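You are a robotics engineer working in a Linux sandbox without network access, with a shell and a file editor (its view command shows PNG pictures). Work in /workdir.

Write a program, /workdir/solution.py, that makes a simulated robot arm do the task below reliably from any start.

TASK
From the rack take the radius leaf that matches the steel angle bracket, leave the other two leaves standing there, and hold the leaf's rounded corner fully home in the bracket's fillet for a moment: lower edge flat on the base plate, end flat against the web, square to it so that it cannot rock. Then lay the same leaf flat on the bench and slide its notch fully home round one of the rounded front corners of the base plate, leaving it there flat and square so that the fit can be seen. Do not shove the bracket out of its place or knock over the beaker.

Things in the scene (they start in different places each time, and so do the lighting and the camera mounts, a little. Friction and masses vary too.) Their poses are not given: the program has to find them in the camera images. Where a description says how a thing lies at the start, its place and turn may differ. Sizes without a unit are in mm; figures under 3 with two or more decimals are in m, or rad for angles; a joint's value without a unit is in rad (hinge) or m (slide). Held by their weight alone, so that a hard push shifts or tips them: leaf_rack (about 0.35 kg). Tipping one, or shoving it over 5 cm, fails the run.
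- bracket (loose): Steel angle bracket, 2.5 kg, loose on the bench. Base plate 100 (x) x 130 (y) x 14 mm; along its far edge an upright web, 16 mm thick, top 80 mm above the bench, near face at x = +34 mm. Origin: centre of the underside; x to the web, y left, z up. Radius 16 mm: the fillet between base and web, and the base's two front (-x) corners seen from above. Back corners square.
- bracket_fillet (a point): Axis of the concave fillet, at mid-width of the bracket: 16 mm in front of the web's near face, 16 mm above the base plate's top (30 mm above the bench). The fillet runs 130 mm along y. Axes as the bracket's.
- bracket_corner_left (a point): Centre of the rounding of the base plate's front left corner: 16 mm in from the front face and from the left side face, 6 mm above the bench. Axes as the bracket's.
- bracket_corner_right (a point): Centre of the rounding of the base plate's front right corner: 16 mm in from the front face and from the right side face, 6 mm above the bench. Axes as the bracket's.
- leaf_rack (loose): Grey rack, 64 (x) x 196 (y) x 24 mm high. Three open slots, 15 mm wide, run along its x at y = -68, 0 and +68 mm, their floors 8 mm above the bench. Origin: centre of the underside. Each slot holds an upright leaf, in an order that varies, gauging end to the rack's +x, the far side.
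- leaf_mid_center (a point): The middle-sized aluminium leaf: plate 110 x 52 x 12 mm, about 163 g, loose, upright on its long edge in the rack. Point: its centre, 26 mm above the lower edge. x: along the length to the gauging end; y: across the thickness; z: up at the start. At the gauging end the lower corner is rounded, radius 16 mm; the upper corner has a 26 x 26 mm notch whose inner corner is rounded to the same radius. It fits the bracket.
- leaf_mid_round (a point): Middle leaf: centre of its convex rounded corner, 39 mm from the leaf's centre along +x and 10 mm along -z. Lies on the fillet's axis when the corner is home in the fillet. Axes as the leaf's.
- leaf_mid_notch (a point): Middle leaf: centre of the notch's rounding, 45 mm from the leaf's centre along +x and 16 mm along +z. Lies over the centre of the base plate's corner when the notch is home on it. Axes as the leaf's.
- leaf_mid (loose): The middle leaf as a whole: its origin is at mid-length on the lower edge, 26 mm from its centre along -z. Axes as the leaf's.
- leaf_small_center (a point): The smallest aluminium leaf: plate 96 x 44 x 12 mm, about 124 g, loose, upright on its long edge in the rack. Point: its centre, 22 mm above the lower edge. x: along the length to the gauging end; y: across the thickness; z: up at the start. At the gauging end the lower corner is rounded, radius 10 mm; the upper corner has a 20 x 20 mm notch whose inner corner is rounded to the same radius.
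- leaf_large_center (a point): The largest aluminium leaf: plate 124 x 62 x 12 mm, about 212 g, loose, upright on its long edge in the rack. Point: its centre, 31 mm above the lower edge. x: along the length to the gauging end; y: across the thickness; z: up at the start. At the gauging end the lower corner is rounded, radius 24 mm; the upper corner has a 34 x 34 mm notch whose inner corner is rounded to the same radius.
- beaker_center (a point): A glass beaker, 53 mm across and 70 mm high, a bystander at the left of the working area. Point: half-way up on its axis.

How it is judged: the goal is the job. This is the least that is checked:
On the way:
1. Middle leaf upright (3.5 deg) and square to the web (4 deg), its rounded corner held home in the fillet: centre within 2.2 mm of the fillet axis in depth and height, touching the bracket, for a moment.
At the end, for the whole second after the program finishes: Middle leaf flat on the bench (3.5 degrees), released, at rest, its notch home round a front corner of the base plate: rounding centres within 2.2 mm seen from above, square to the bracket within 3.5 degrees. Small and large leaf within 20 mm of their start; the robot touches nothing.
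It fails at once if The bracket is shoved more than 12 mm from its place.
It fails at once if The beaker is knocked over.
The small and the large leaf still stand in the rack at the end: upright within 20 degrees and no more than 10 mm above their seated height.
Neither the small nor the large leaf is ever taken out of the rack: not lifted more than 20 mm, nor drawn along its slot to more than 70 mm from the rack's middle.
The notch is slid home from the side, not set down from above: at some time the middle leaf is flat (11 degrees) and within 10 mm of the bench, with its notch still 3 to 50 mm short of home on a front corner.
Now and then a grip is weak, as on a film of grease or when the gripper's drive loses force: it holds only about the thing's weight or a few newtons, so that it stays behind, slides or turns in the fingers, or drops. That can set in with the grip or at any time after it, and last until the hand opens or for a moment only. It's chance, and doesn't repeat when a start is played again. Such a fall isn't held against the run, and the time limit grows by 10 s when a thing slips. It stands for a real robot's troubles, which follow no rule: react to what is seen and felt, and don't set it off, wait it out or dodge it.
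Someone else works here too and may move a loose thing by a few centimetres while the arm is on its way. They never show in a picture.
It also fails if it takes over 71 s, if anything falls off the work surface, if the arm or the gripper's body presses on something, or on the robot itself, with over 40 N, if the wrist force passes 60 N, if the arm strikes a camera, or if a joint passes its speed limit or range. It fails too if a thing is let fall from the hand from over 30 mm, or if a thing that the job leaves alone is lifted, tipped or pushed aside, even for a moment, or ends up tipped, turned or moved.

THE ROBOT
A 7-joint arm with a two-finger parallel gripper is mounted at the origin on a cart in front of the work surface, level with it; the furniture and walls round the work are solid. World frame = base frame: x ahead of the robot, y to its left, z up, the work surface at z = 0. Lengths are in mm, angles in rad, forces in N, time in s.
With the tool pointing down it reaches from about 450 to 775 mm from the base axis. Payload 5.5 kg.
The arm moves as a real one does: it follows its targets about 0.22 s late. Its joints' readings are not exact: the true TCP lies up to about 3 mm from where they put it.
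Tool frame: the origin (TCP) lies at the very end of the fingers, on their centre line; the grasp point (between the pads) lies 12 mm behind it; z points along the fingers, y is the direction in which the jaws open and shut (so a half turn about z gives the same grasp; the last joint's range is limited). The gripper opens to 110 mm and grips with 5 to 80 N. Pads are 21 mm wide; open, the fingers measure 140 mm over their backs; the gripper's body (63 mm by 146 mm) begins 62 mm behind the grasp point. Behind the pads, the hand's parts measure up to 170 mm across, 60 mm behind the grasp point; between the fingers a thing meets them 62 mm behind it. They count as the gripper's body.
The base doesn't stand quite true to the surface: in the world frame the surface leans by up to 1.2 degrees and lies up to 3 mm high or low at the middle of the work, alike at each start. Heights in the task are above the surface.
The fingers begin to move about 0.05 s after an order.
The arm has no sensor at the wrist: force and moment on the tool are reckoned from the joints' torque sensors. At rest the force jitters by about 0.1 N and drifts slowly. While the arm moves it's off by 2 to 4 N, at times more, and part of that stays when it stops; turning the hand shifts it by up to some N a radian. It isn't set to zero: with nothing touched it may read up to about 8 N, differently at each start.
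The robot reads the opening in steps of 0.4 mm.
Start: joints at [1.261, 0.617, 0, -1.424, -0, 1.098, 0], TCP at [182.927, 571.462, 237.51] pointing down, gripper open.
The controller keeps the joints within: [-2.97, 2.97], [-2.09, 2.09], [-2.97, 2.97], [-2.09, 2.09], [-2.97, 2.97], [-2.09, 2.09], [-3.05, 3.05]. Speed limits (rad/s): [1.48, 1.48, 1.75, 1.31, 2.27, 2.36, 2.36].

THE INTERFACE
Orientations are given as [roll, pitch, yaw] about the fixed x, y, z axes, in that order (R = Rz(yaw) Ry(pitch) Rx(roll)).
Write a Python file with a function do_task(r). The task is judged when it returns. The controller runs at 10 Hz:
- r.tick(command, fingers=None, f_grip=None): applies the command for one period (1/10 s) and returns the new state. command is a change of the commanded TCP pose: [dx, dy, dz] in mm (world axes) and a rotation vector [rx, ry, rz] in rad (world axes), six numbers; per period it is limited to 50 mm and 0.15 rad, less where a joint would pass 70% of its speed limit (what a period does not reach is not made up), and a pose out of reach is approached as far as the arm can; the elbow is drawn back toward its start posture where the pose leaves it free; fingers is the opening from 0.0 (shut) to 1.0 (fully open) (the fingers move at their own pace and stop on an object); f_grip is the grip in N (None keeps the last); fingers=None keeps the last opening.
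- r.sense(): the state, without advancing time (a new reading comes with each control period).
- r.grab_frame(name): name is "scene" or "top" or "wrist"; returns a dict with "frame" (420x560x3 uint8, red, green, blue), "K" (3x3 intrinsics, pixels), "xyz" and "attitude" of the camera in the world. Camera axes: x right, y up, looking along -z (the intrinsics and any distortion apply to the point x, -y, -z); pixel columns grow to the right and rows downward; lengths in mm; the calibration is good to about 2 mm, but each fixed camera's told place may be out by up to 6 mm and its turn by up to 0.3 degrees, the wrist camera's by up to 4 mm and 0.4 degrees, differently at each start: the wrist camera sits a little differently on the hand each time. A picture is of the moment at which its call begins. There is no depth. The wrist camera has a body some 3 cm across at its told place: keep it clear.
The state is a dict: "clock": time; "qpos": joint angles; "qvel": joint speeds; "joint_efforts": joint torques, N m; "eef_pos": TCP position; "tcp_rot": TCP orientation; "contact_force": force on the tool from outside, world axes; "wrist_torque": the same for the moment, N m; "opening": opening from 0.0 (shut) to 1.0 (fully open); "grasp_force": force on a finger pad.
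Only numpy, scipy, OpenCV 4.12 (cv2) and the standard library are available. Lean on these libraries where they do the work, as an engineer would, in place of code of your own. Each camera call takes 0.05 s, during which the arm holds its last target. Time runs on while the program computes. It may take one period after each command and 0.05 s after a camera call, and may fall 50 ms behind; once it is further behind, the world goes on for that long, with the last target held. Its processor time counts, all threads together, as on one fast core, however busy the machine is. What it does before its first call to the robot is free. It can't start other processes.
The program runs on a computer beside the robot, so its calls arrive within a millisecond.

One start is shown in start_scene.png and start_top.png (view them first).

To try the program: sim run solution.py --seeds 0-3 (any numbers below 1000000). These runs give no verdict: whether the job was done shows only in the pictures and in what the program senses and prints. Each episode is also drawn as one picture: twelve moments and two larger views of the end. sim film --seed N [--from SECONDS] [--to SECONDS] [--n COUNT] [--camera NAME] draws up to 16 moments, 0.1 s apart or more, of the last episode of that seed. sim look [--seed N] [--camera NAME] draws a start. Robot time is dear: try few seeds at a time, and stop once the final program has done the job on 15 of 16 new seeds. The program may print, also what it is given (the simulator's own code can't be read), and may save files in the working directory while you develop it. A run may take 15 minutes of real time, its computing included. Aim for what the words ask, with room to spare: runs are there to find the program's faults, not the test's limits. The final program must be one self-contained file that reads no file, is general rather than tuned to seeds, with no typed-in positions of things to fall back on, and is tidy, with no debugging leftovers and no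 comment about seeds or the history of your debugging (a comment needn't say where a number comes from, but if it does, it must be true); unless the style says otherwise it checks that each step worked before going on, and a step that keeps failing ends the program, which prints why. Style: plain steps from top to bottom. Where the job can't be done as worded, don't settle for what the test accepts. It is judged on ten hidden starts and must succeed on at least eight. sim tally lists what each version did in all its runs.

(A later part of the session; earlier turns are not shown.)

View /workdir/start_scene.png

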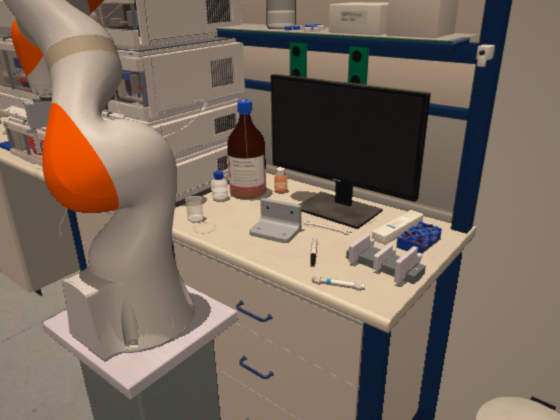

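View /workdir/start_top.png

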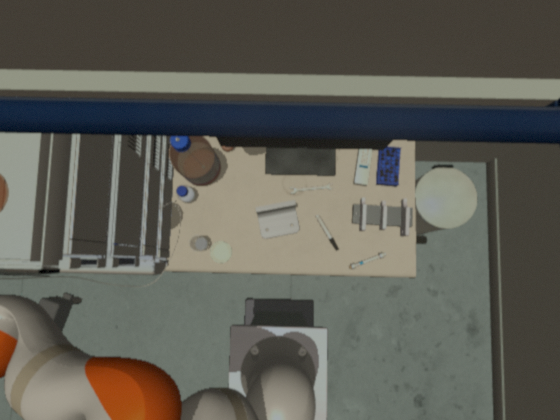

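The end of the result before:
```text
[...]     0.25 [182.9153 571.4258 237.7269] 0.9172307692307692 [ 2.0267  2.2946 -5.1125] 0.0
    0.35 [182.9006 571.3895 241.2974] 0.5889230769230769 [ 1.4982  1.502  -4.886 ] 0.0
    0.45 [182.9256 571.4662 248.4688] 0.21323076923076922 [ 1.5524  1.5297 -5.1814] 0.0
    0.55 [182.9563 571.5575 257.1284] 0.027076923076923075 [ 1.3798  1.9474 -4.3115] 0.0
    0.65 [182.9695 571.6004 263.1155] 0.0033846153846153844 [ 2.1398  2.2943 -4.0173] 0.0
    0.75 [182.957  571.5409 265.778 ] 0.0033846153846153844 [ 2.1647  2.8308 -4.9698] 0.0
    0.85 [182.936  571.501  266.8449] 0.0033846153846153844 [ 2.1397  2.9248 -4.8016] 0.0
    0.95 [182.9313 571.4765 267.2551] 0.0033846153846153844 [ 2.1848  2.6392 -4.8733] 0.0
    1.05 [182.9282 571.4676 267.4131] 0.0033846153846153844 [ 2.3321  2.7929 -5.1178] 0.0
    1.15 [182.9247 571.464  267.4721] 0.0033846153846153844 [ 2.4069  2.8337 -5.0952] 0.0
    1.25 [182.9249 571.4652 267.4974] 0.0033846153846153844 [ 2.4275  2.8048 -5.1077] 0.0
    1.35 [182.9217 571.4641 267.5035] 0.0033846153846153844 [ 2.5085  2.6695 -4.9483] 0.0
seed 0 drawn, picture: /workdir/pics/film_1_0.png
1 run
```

```bash
cd /workdir; cat > t.py <<'E'
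import numpy as np,pickle
from scipy.spatial.transform import Rotation as Ro
np.set_printoptions(precision=3,suppress=True)
o=pickle.load(open('data/p0.pkl','rb'))
def bp(f,u,v,z=0):
    R=Ro.from_euler('xyz',f['attitude']).as_matrix()@np.diag([1,-1,-1]);d=R@np.linalg.inv(f['K'])@[u,v,1]
    return f['xyz']+d*(z-f['xyz'][2])/d[2]
f=o['top']
for n,(u,v,z) in dict(frontL=(50,405,0),frontR=(672,408,0),brk=(240,320,14),rack=(430,270,24),mon=(380,157,10),montop=(380,88,400),bottle=(120,140,0),small=(95,215,0),beaker=(125,265,35),stack=(55,380,0),box=(600,180,20)).items():
    print(n,bp(f,150+u/2.5,110+v/2.5,z))
Rt=Ro.from_euler('xyz',[ 3.1416,  0.0016, -1.8806]).as_matrix();w=o['wrist']
print(Rt.T@(w['xyz']-[182.9264, 571.4656, 237.5117]));print(Rt.T@Ro.from_euler('xyz',w['attitude']).as_matrix()@np.diag([1,-1,-1]));print(Rt)
E
python3 t.py
```

View /workdir/pics/film_1_0.png

```text
frontL [326.615 375.111   0.   ]
frontR [ 324.791 -447.386    0.   ]
brk [438.752 124.673  14.   ]
rack [ 504.87  -125.884   24.   ]
mon [660.003 -61.692  10.   ]
montop [637.555 -33.551 400.   ]
bottle [684.572 291.468   0.   ]
small [581.006 322.656   0.   ]
beaker [508.835 274.392  35.   ]
stack [359.456 369.556   0.   ]
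box [ 627.405 -355.348   20.   ]
[ -77.668  -15.149 -137.358]
[[ 0.     0.954  0.301]
 [-1.     0.    -0.   ]
 [-0.    -0.301  0.954]]
[[-0.305 -0.952  0.   ]
 [-0.952  0.305  0.002]
 [-0.002 -0.    -1.   ]]
```

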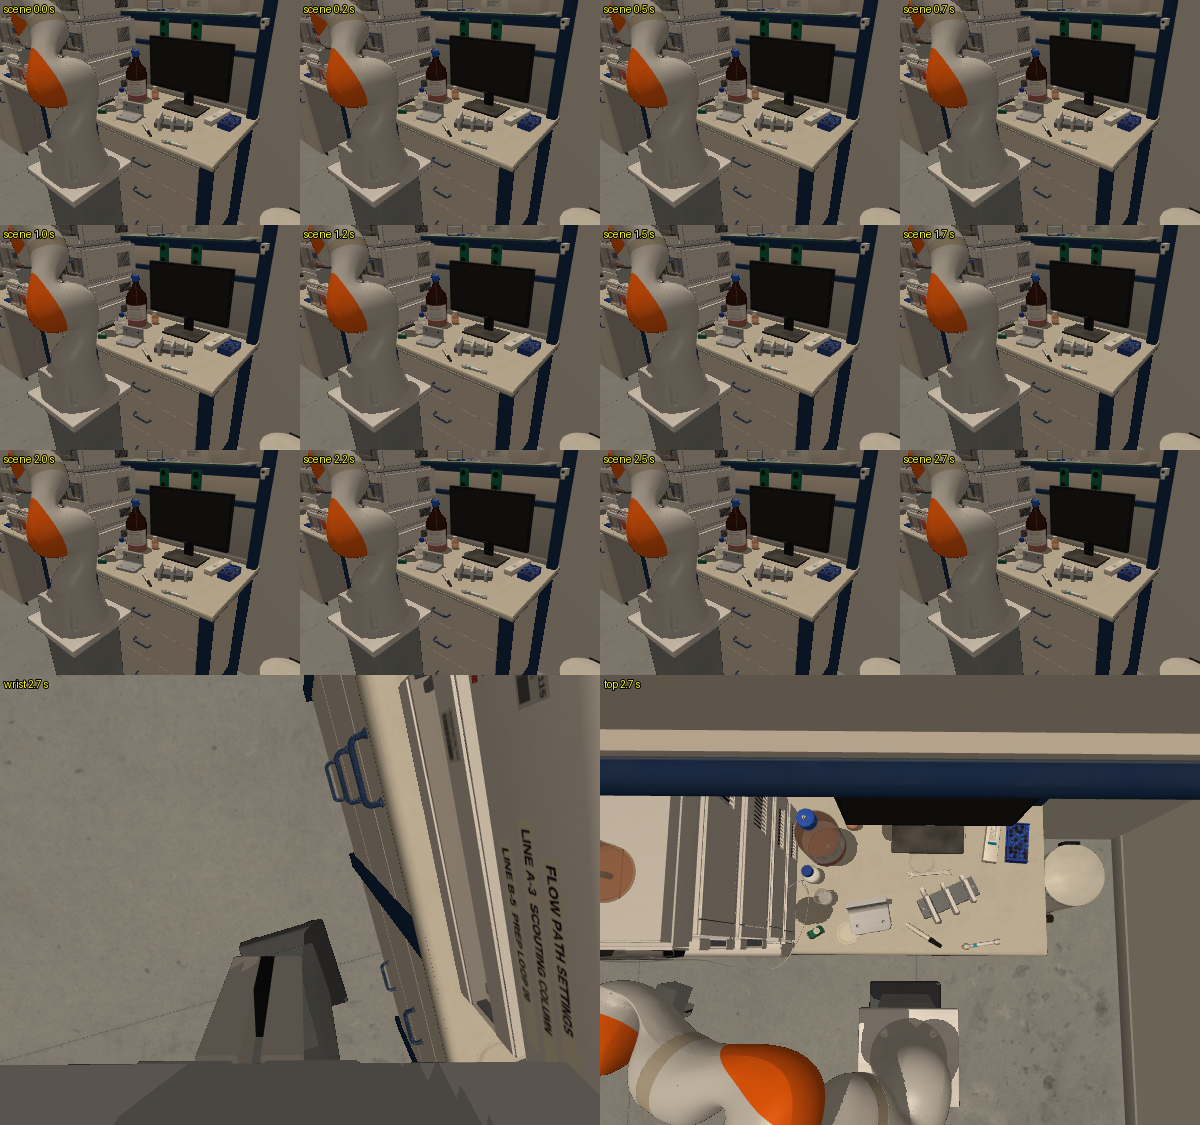

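```bash
cd /workdir; for s in $(seq 6 29); do sim look --seed $s --camera top; done >/dev/null; python3 -c "
import cv2,numpy as np,pickle
ims=[cv2.imread(f'pics/look_{i}.png') for i in range(9,33)]
ims=[cv2.resize(i[135:290,160:440],None,fx=1.7,fy=1.7,interpolation=cv2.INTER_CUBIC) for i in ims]
cv2.imwrite('m.png',np.vstack([np.hstack(ims[i:i+4]) for i in range(0,24,4)]))
o=pickle.load(open('data/p0.pkl','rb'))
cv2.imwrite('m2.png',np.vstack([cv2.resize(o[n]['frame'][:,:,::-1],None,fx=2,fy=2,interpolation=cv2.INTER_CUBIC) for n in ('scene','top')]))
"
```

View /workdir/m.png

View /workdir/m2.png

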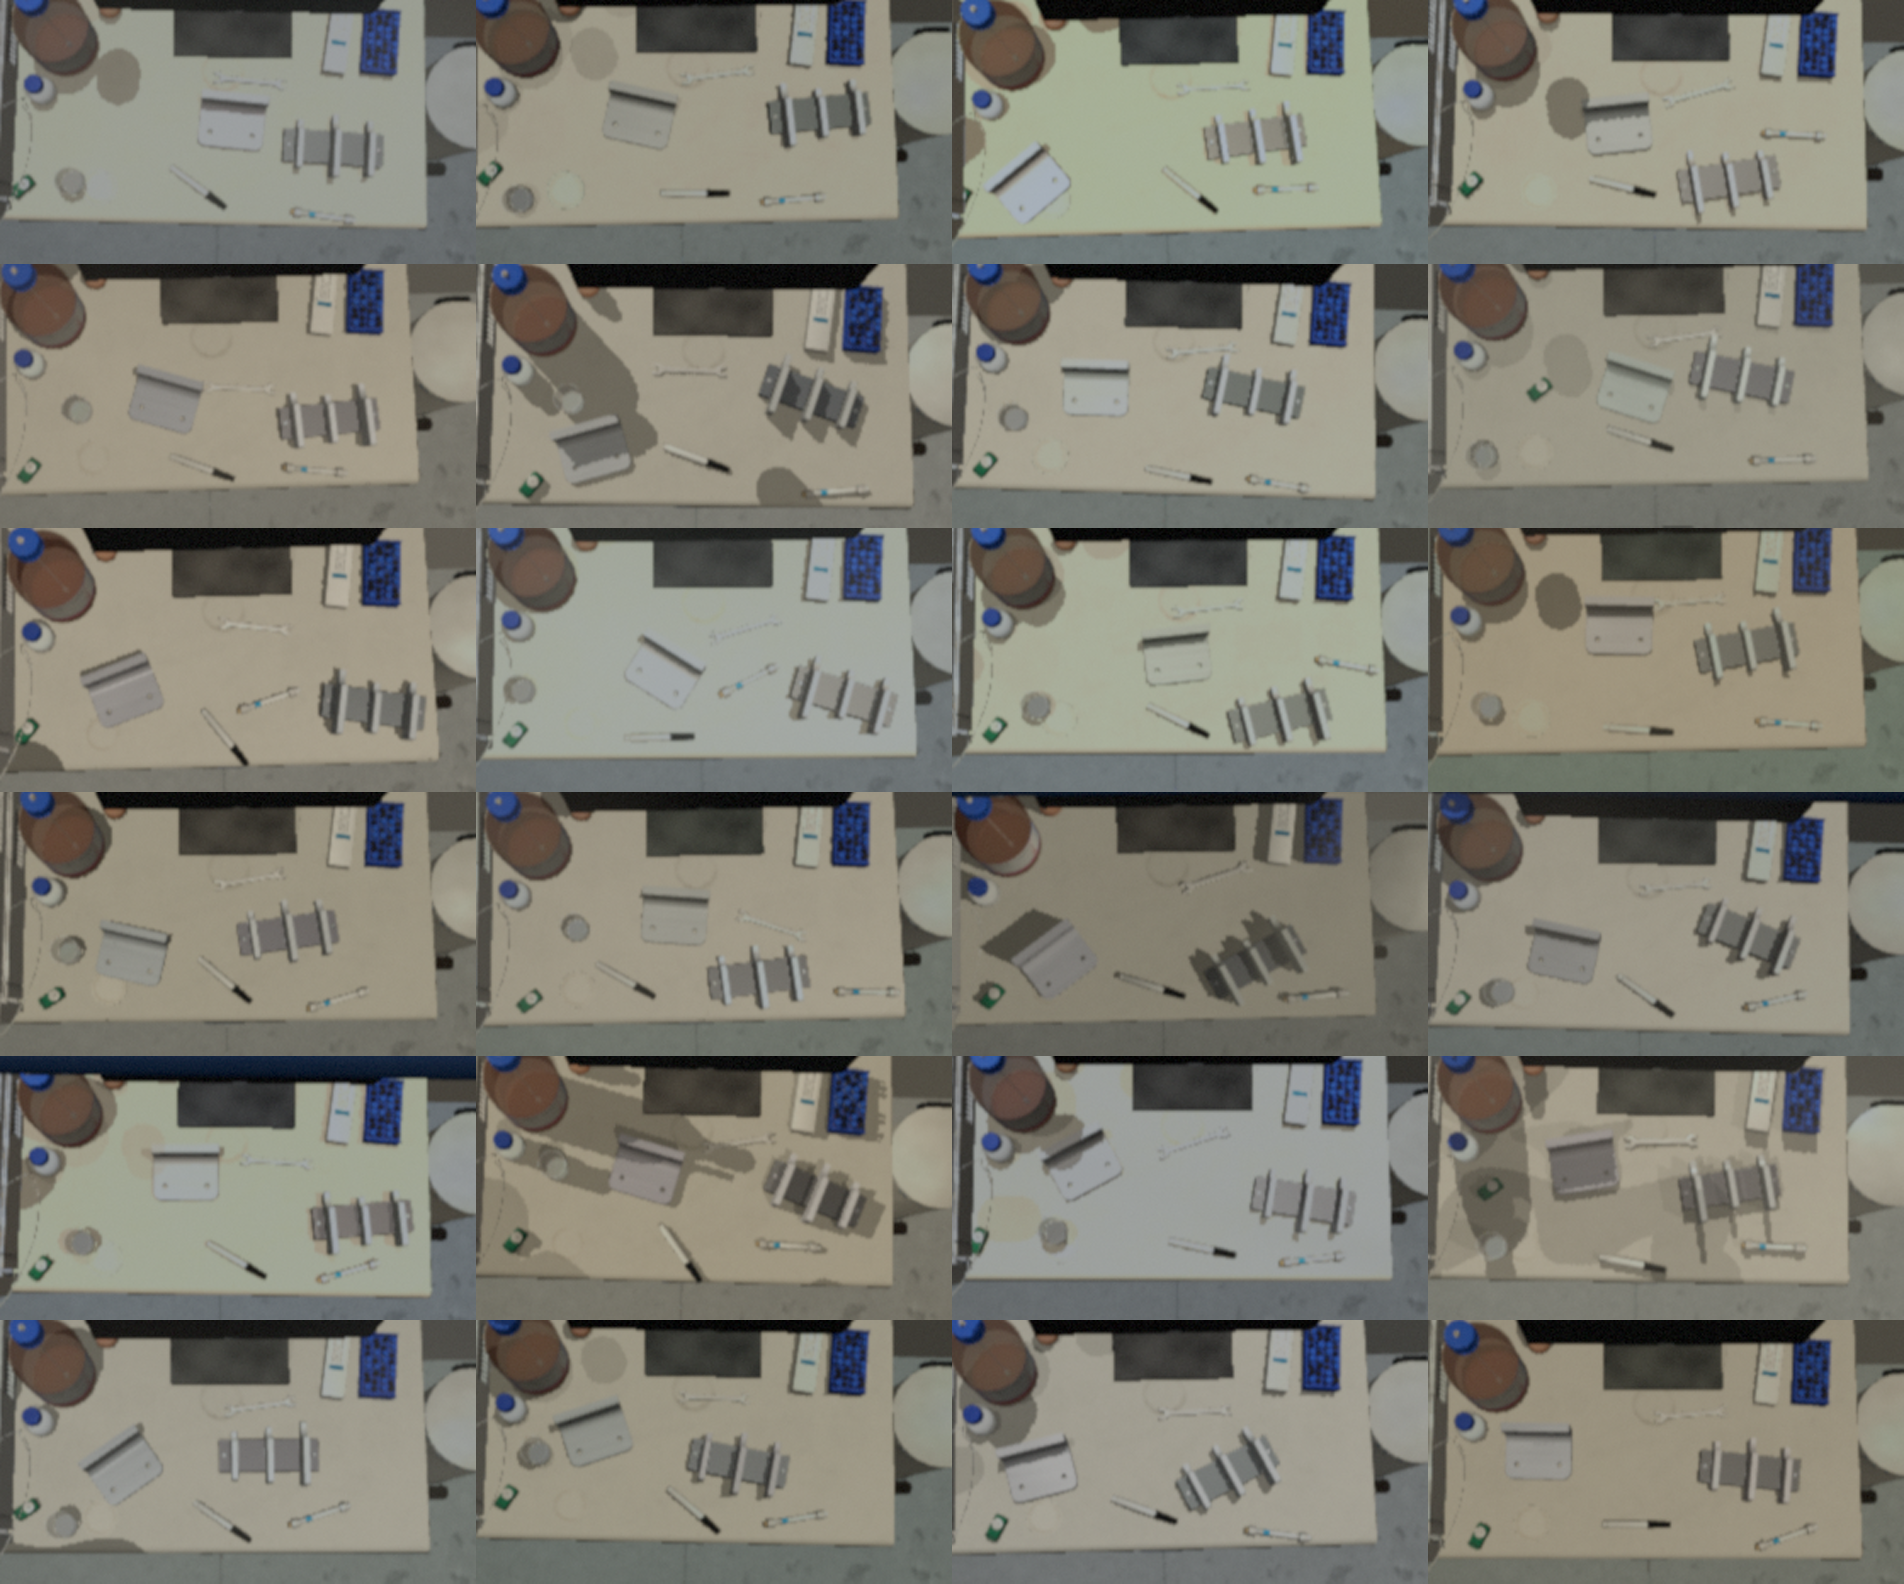

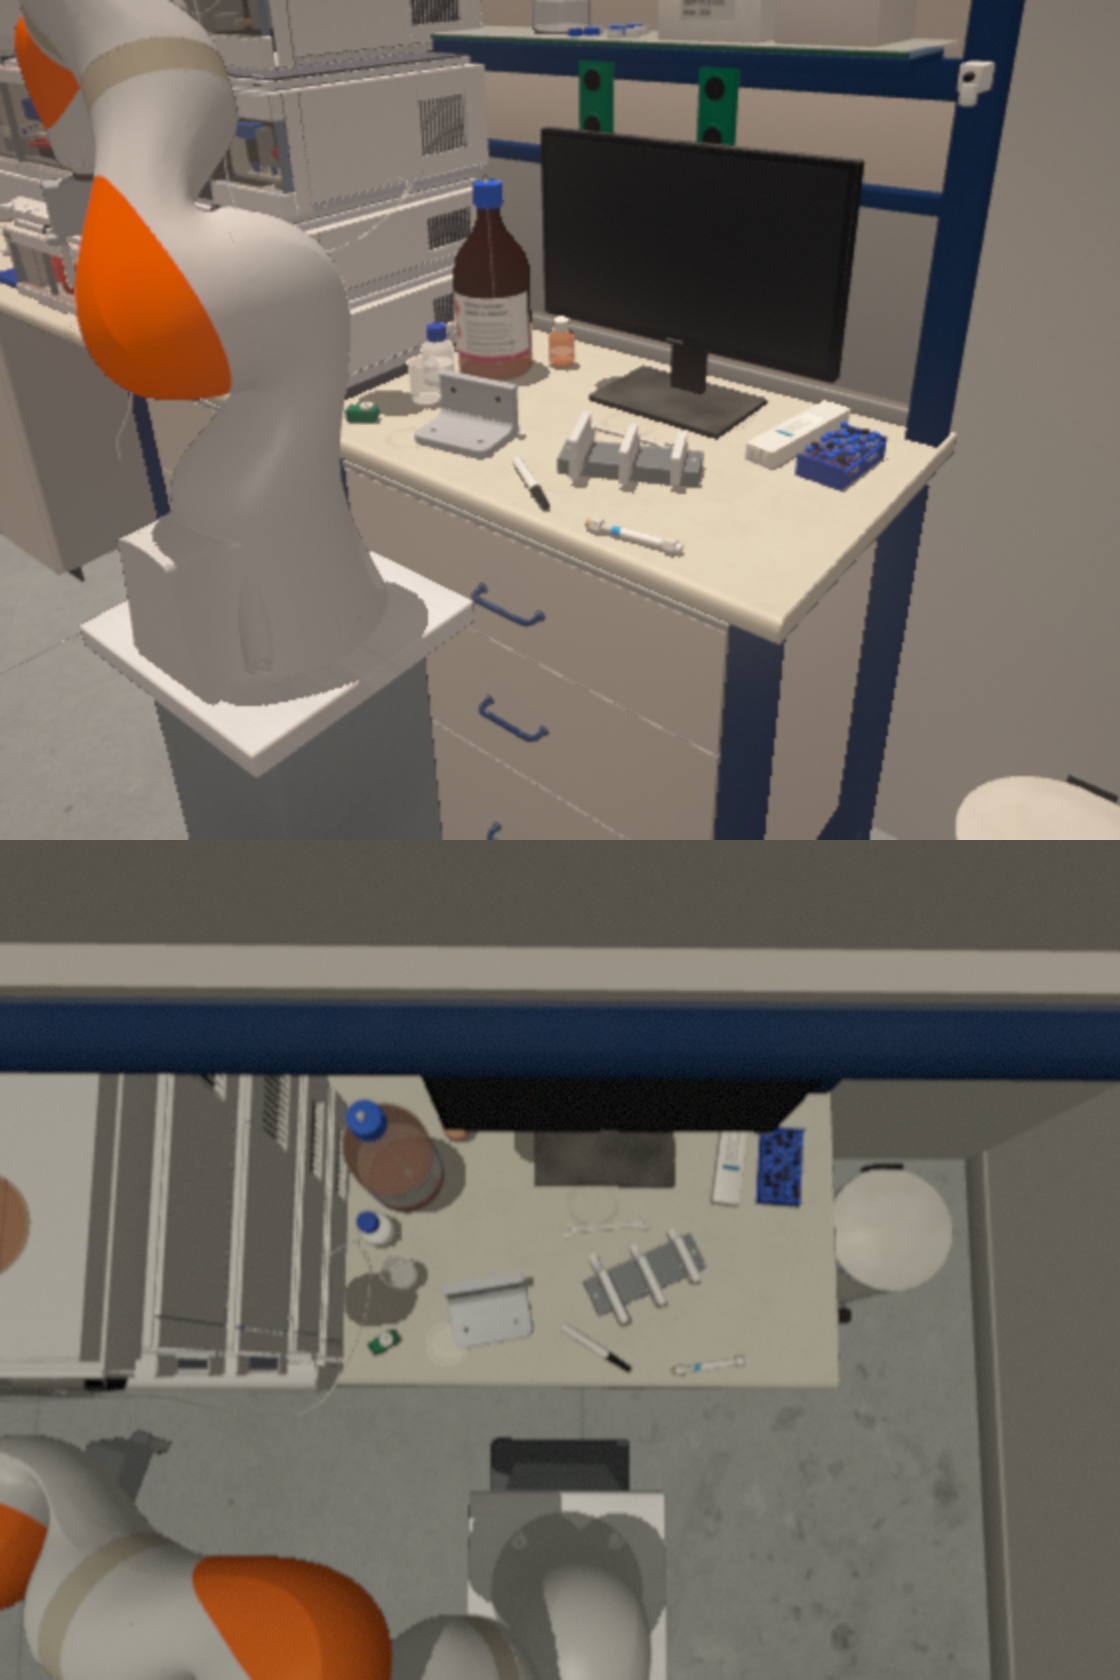

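```bash
cd /workdir; cat > t.py <<'E'
import numpy as np,pickle
from scipy.spatial.transform import Rotation as Ro
np.set_printoptions(precision=1,suppress=True)
o=pickle.load(open('data/p0.pkl','rb'))
def ray(f,u,v):
    R=Ro.from_euler('xyz',f['attitude']).as_matrix()@np.diag([1,-1,-1]);d=R@np.linalg.inv(f['K'])@[u,v,1];return f['xyz'],d/np.linalg.norm(d)
def tri(a,b):
    A=0;B=0
    for p,d in (ray(o['scene'],a[0]/2,a[1]/2),ray(o['top'],b[0]/2,(b[1]-840)/2)):
        M=np.eye(3)-np.outer(d,d);A=A+M;B=B+M@p
    return np.linalg.solve(A,B)
print('mon bl',tri((545,315),(442,1130)),'mon br',tri((835,378),(778,1130)),'cap',tri((487,182),(365,1118)),'small',tri((436,326),(367,1222)))
for uv in [(543,130),(862,163),(435,40),(905,52)]:
  p,d=ray(o['scene'],uv[0]/2,uv[1]/2)
  print([p+d*(x-p[0])/d[0] for x in (700,770,850)])
p,d=ray(o['top'],300,(1075-840)/2); print([p+d*(x-p[2])/d[2] for x in (500,600,900,1100)])
p,d=ray(o['top'],140/2,(1385-840)/2); print([p+d*(x-p[1])/d[1] for x in (370,400)])
E
python3 t.py
```

```text
mon bl [728.6 200.3 101.7] mon br [ 724.1 -326.   117.8] cap [675.1 271.4 329.7] small [580.  315.1 101.7]
[array([700. , 170.9, 416.2]), array([770. , 227.8, 402.2]), array([850. , 292.8, 386.2])]
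[array([ 700. , -336.8,  417.2]), array([ 770. , -309.6,  403.3]), array([ 850. , -278.5,  387.4])]
[array([700. , 391.8, 539.7]), array([770. , 461.7, 532.9]), array([850. , 541.5, 525.2])]
[array([ 700. , -372.4,  547.5]), array([ 770. , -347.3,  541.2]), array([ 850. , -318.6,  534. ])]
[array([669.7, -22.1, 500. ]), array([632.2, -15.3, 600. ]), array([519.6,   5.4, 900. ]), array([ 444.6,   19.1, 1100. ])]
[array([334. , 370. , 686.1]), array([333.1, 400. , 624.5])]
```

```bash
cd /workdir; cat > p1.py <<'E'
import numpy as np, pickle, time
from scipy.spatial.transform import Rotation as Ro
def down(yaw): return Ro.from_euler('xyz',[np.pi,0,np.pi+yaw])
def do_task(r):
    np.set_printoptions(precision=2,suppress=True)
    s=r.sense(); P=np.array(s['eef_pos']); R=Ro.from_euler('xyz',s['tcp_rot'])
    out={n:r.grab_frame(n) for n in ('scene','top')}
    def step(p,q):
        nonlocal P,R
        s=r.tick([*(p-P),*(q*R.inv()).as_rotvec()]);P=p;R=q;return s
    def pol(r0,a0,z0,y0,r1,a1,z1,y1,n):
        for i in range(1,n+1):
            t=i/n;rr=r0+(r1-r0)*t;a=a0+(a1-a0)*t
            step(np.array([rr*np.cos(a),rr*np.sin(a),z0+(z1-z0)*t]),down(y0+(y1-y0)*t))
    def look(n):
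        for i in range(5): s=step(P,R)
        out[n]=r.grab_frame('wrist');out[n]['s']=s
        print(n,round(s['clock'],2),s['eef_pos']-P,s['qpos'],s['contact_force'])
    pol(600,1.261,237.5,1.261,350,1.2,350,1.2,12)
    pol(350,1.2,350,1.2,350,.5,350,.5,8)
    pol(350,.5,350,.5,440,.25,260,.0,7)
    look('w1')
    pol(440,.25,260,0,490,-.45,220,0,9)
    look('w2')
    pickle.dump(out,open('data/s_%d.pkl'%(time.time()*10),'wb'))
E
sim run p1.py --seeds 2,8,11,15,20,23 2>&1 | tail -50; ls data
```

```text
seed 2: ran (6.1 s)
  peaks (forces smoothed over 0.04 s; joint_speed as a share of its limit): {'wrist_N': 4.01, 'joint_speed': 0.57}
  printed:
    w1 3.3 [-0.46  0.33  0.36] [ 0.65  0.28 -0.46 -1.9   0.15  0.99  0.11] [-0.9  -2.55 -3.25]
    w2 4.75 [0.29 0.98 0.11] [-0.13  0.45 -0.41 -1.8   0.21  0.94 -0.63] [-0.79 -1.25 -2.94]
seed 8: ran (6.1 s)
  peaks (forces smoothed over 0.04 s; joint_speed as a share of its limit): {'wrist_N': 4.03, 'joint_speed': 0.55}
  printed:
    w1 3.3 [-0.47  0.33  0.35] [ 0.6   0.28 -0.41 -1.9   0.13  0.99  0.13] [-1.27  5.29  2.87]
    w2 4.75 [0.28 0.98 0.1 ] [-0.15  0.44 -0.37 -1.8   0.19  0.94 -0.61] [-2.22  5.8   3.  ]
seed 11: ran (6.1 s)
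  peaks (forces smoothed over 0.04 s; joint_speed as a share of its limit): {'wrist_N': 4.01, 'joint_speed': 0.56}
  printed:
    w1 3.3 [-0.46  0.34  0.36] [ 0.61  0.28 -0.42 -1.9   0.14  0.99  0.13] [-4.28  2.18 -2.2 ]
    w2 4.75 [0.29 0.99 0.11] [-0.15  0.44 -0.38 -1.8   0.2   0.94 -0.61] [-2.12  2.97 -1.5 ]
seed 15: ran (6.1 s)
  peaks (forces smoothed over 0.04 s; joint_speed as a share of its limit): {'wrist_N': 4.02, 'joint_speed': 0.56}
  printed:
    w1 3.3 [-0.46  0.32  0.37] [ 0.62  0.28 -0.43 -1.9   0.14  0.99  0.12] [ 1.09 -2.05  0.28]
    w2 4.75 [0.28 0.98 0.1 ] [-0.14  0.44 -0.39 -1.8   0.21  0.94 -0.62] [ 0.38 -2.25  0.4 ]
seed 20: ran (6.1 s)
  peaks (forces smoothed over 0.04 s; joint_speed as a share of its limit): {'wrist_N': 4.03, 'joint_speed': 0.55}
  printed:
    w1 3.3 [-0.46  0.33  0.36] [ 0.61  0.28 -0.42 -1.9   0.13  0.99  0.13] [ 7.8  -3.14  1.56]
    w2 4.75 [0.28 0.98 0.11] [-0.16  0.44 -0.37 -1.8   0.19  0.94 -0.61] [ 7.87 -3.22  0.22]
seed 23: ran (6.1 s)
  peaks (forces smoothed over 0.04 s; joint_speed as a share of its limit): {'wrist_N': 4.01, 'joint_speed': 0.56}
  printed:
    w1 3.3 [-0.46  0.34  0.36] [ 0.6   0.28 -0.41 -1.9   0.13  0.99  0.13] [-5.18 -2.53  0.09]
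    w2 4.75 [0.29 0.99 0.11] [-0.15  0.44 -0.37 -1.8   0.19  0.94 -0.61] [-5.54 -1.8   0.25]
seed 2 drawn, picture: /workdir/pics/film_7_2.png
seed 8 drawn, picture: /workdir/pics/film_7_8.png
seed 11 drawn, picture: /workdir/pics/film_7_11.png
seed 15 drawn, picture: /workdir/pics/film_7_15.png
seed 20 drawn, picture: /workdir/pics/film_7_20.png
seed 23 drawn, picture: /workdir/pics/film_7_23.png
6 run
p0.pkl
s_17992141461.pkl
s_17992141468.pkl
s_17992141470.pkl
s_17992141523.pkl
s_17992141535.pkl
```

```bash
cd /workdir; python3 -c "
import cv2,numpy as np,pickle,glob
rows=[]
for f in sorted(glob.glob('data/s_*')):
  o=pickle.load(open(f,'rb')); rows.append(np.hstack([o[n]['frame'][:,:,::-1] for n in ('w1','w2','scene')])); print(o['w1']['K'].ravel())
cv2.imwrite('m.png',np.vstack(rows))
"
```

View /workdir/m.png

```text
[324.82046159   0.         281.56889028   0.         324.82046159
 212.08750019   0.           0.           1.        ]
[324.82046159   0.         281.56889028   0.         324.82046159
 212.08750019   0.           0.           1.        ]
[324.82046159   0.         281.56889028   0.         324.82046159
 212.08750019   0.           0.           1.        ]
[324.82046159   0.         281.56889028   0.         324.82046159
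 212.08750019   0.           0.           1.        ]
[324.82046159   0.         281.56889028   0.         324.82046159
 212.08750019   0.           0.           1.        ]
```

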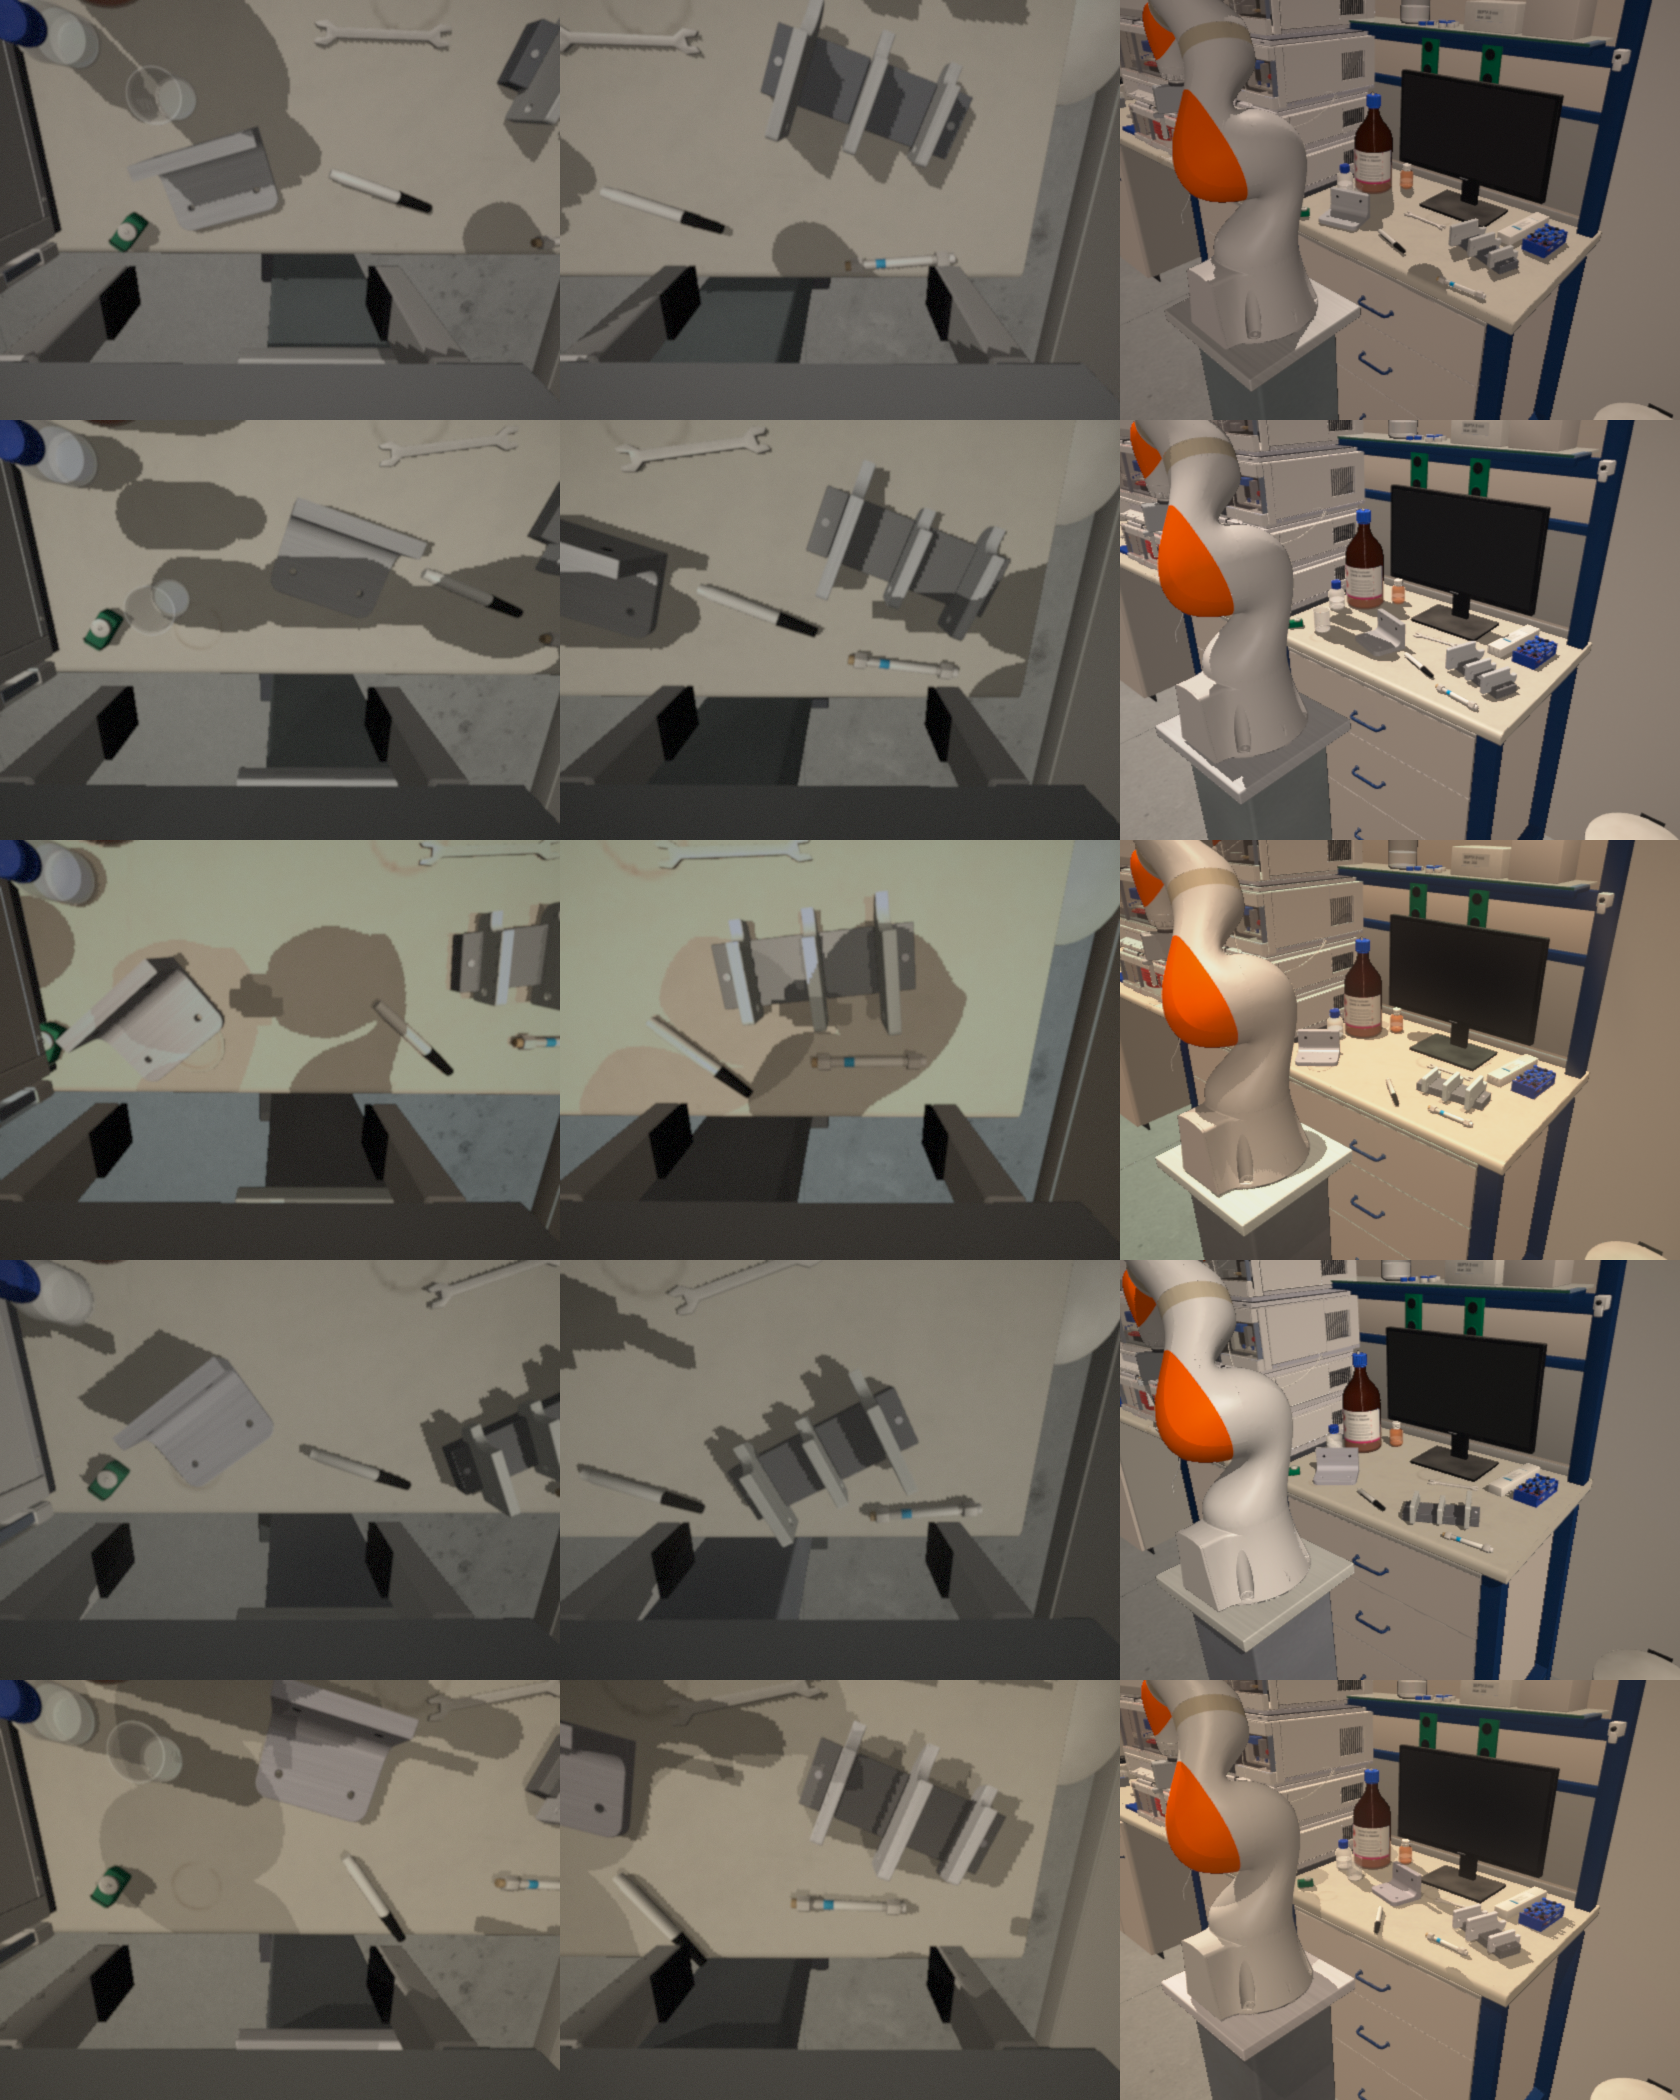

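```bash
cd /workdir; cat > t.py <<'E'
import cv2,numpy as np,pickle,glob
from scipy.spatial.transform import Rotation as Ro
np.set_printoptions(precision=2,suppress=True)
rows=[];pads=[]
def ch(im):
    l=np.log(cv2.GaussianBlur(im.astype(np.float32),(0,0),.8)+4)
    c=l[...,2]-.5*(l[...,0]+l[...,1]); m=np.median(c[100:250,150:400]); return cv2.cvtColor(np.clip((c-m)*700+80,0,255).astype(np.uint8),cv2.COLOR_GRAY2BGR)
for f in sorted(glob.glob('data/s_*')):
  o=pickle.load(open(f,'rb')); rows.append(np.hstack([ch(o[n]['frame']) for n in ('w1','w2','top')])[:300])
  w=o['w1'];s=w['s'];Rt=Ro.from_euler('xyz',s['tcp_rot'])
  print(Rt.inv().apply(w['xyz']-s['eef_pos']),(Rt.inv()*Ro.from_euler('xyz',w['attitude'])).as_euler('xyz',degrees=True),s['opening'],o['top']['xyz'],o['scene']['xyz'])
  pads.append(cv2.resize(np.clip(w['frame'][250:380,60:430,::-1]*2.,0,255).astype(np.uint8),None,fx=3,fy=3,interpolation=cv2.INTER_CUBIC))
cv2.imwrite('m.png',np.vstack(rows));cv2.imwrite('m2.png',np.vstack(pads[:4]))
E
python3 t.py
```

View /workdir/m.png

View /workdir/m2.png

```text
[ -77.67  -15.14 -137.36] [162.48   0.02 -90.  ] 0.9984615384615384 [ 321.16   23.77 1361.95] [-509.3  -777.82  676.18]
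[ -77.67  -15.14 -137.36] [162.48   0.02 -90.  ] 0.9984615384615384 [ 329.68   19.44 1392.96] [-501.18 -801.9   664.  ]
[ -77.67  -15.14 -137.36] [162.48   0.02 -90.  ] 0.9984615384615384 [ 318.97   31.77 1382.43] [-511.47 -782.09  675.42]
[ -77.67  -15.14 -137.36] [162.48   0.02 -90.  ] 0.9984615384615384 [ 350.08   31.98 1388.28] [-507.12 -794.23  653.82]
[ -77.67  -15.14 -137.36] [162.48   0.02 -90.  ] 0.9984615384615384 [ 326.92   26.07 1391.24] [-500.39 -806.58  661.18]
```

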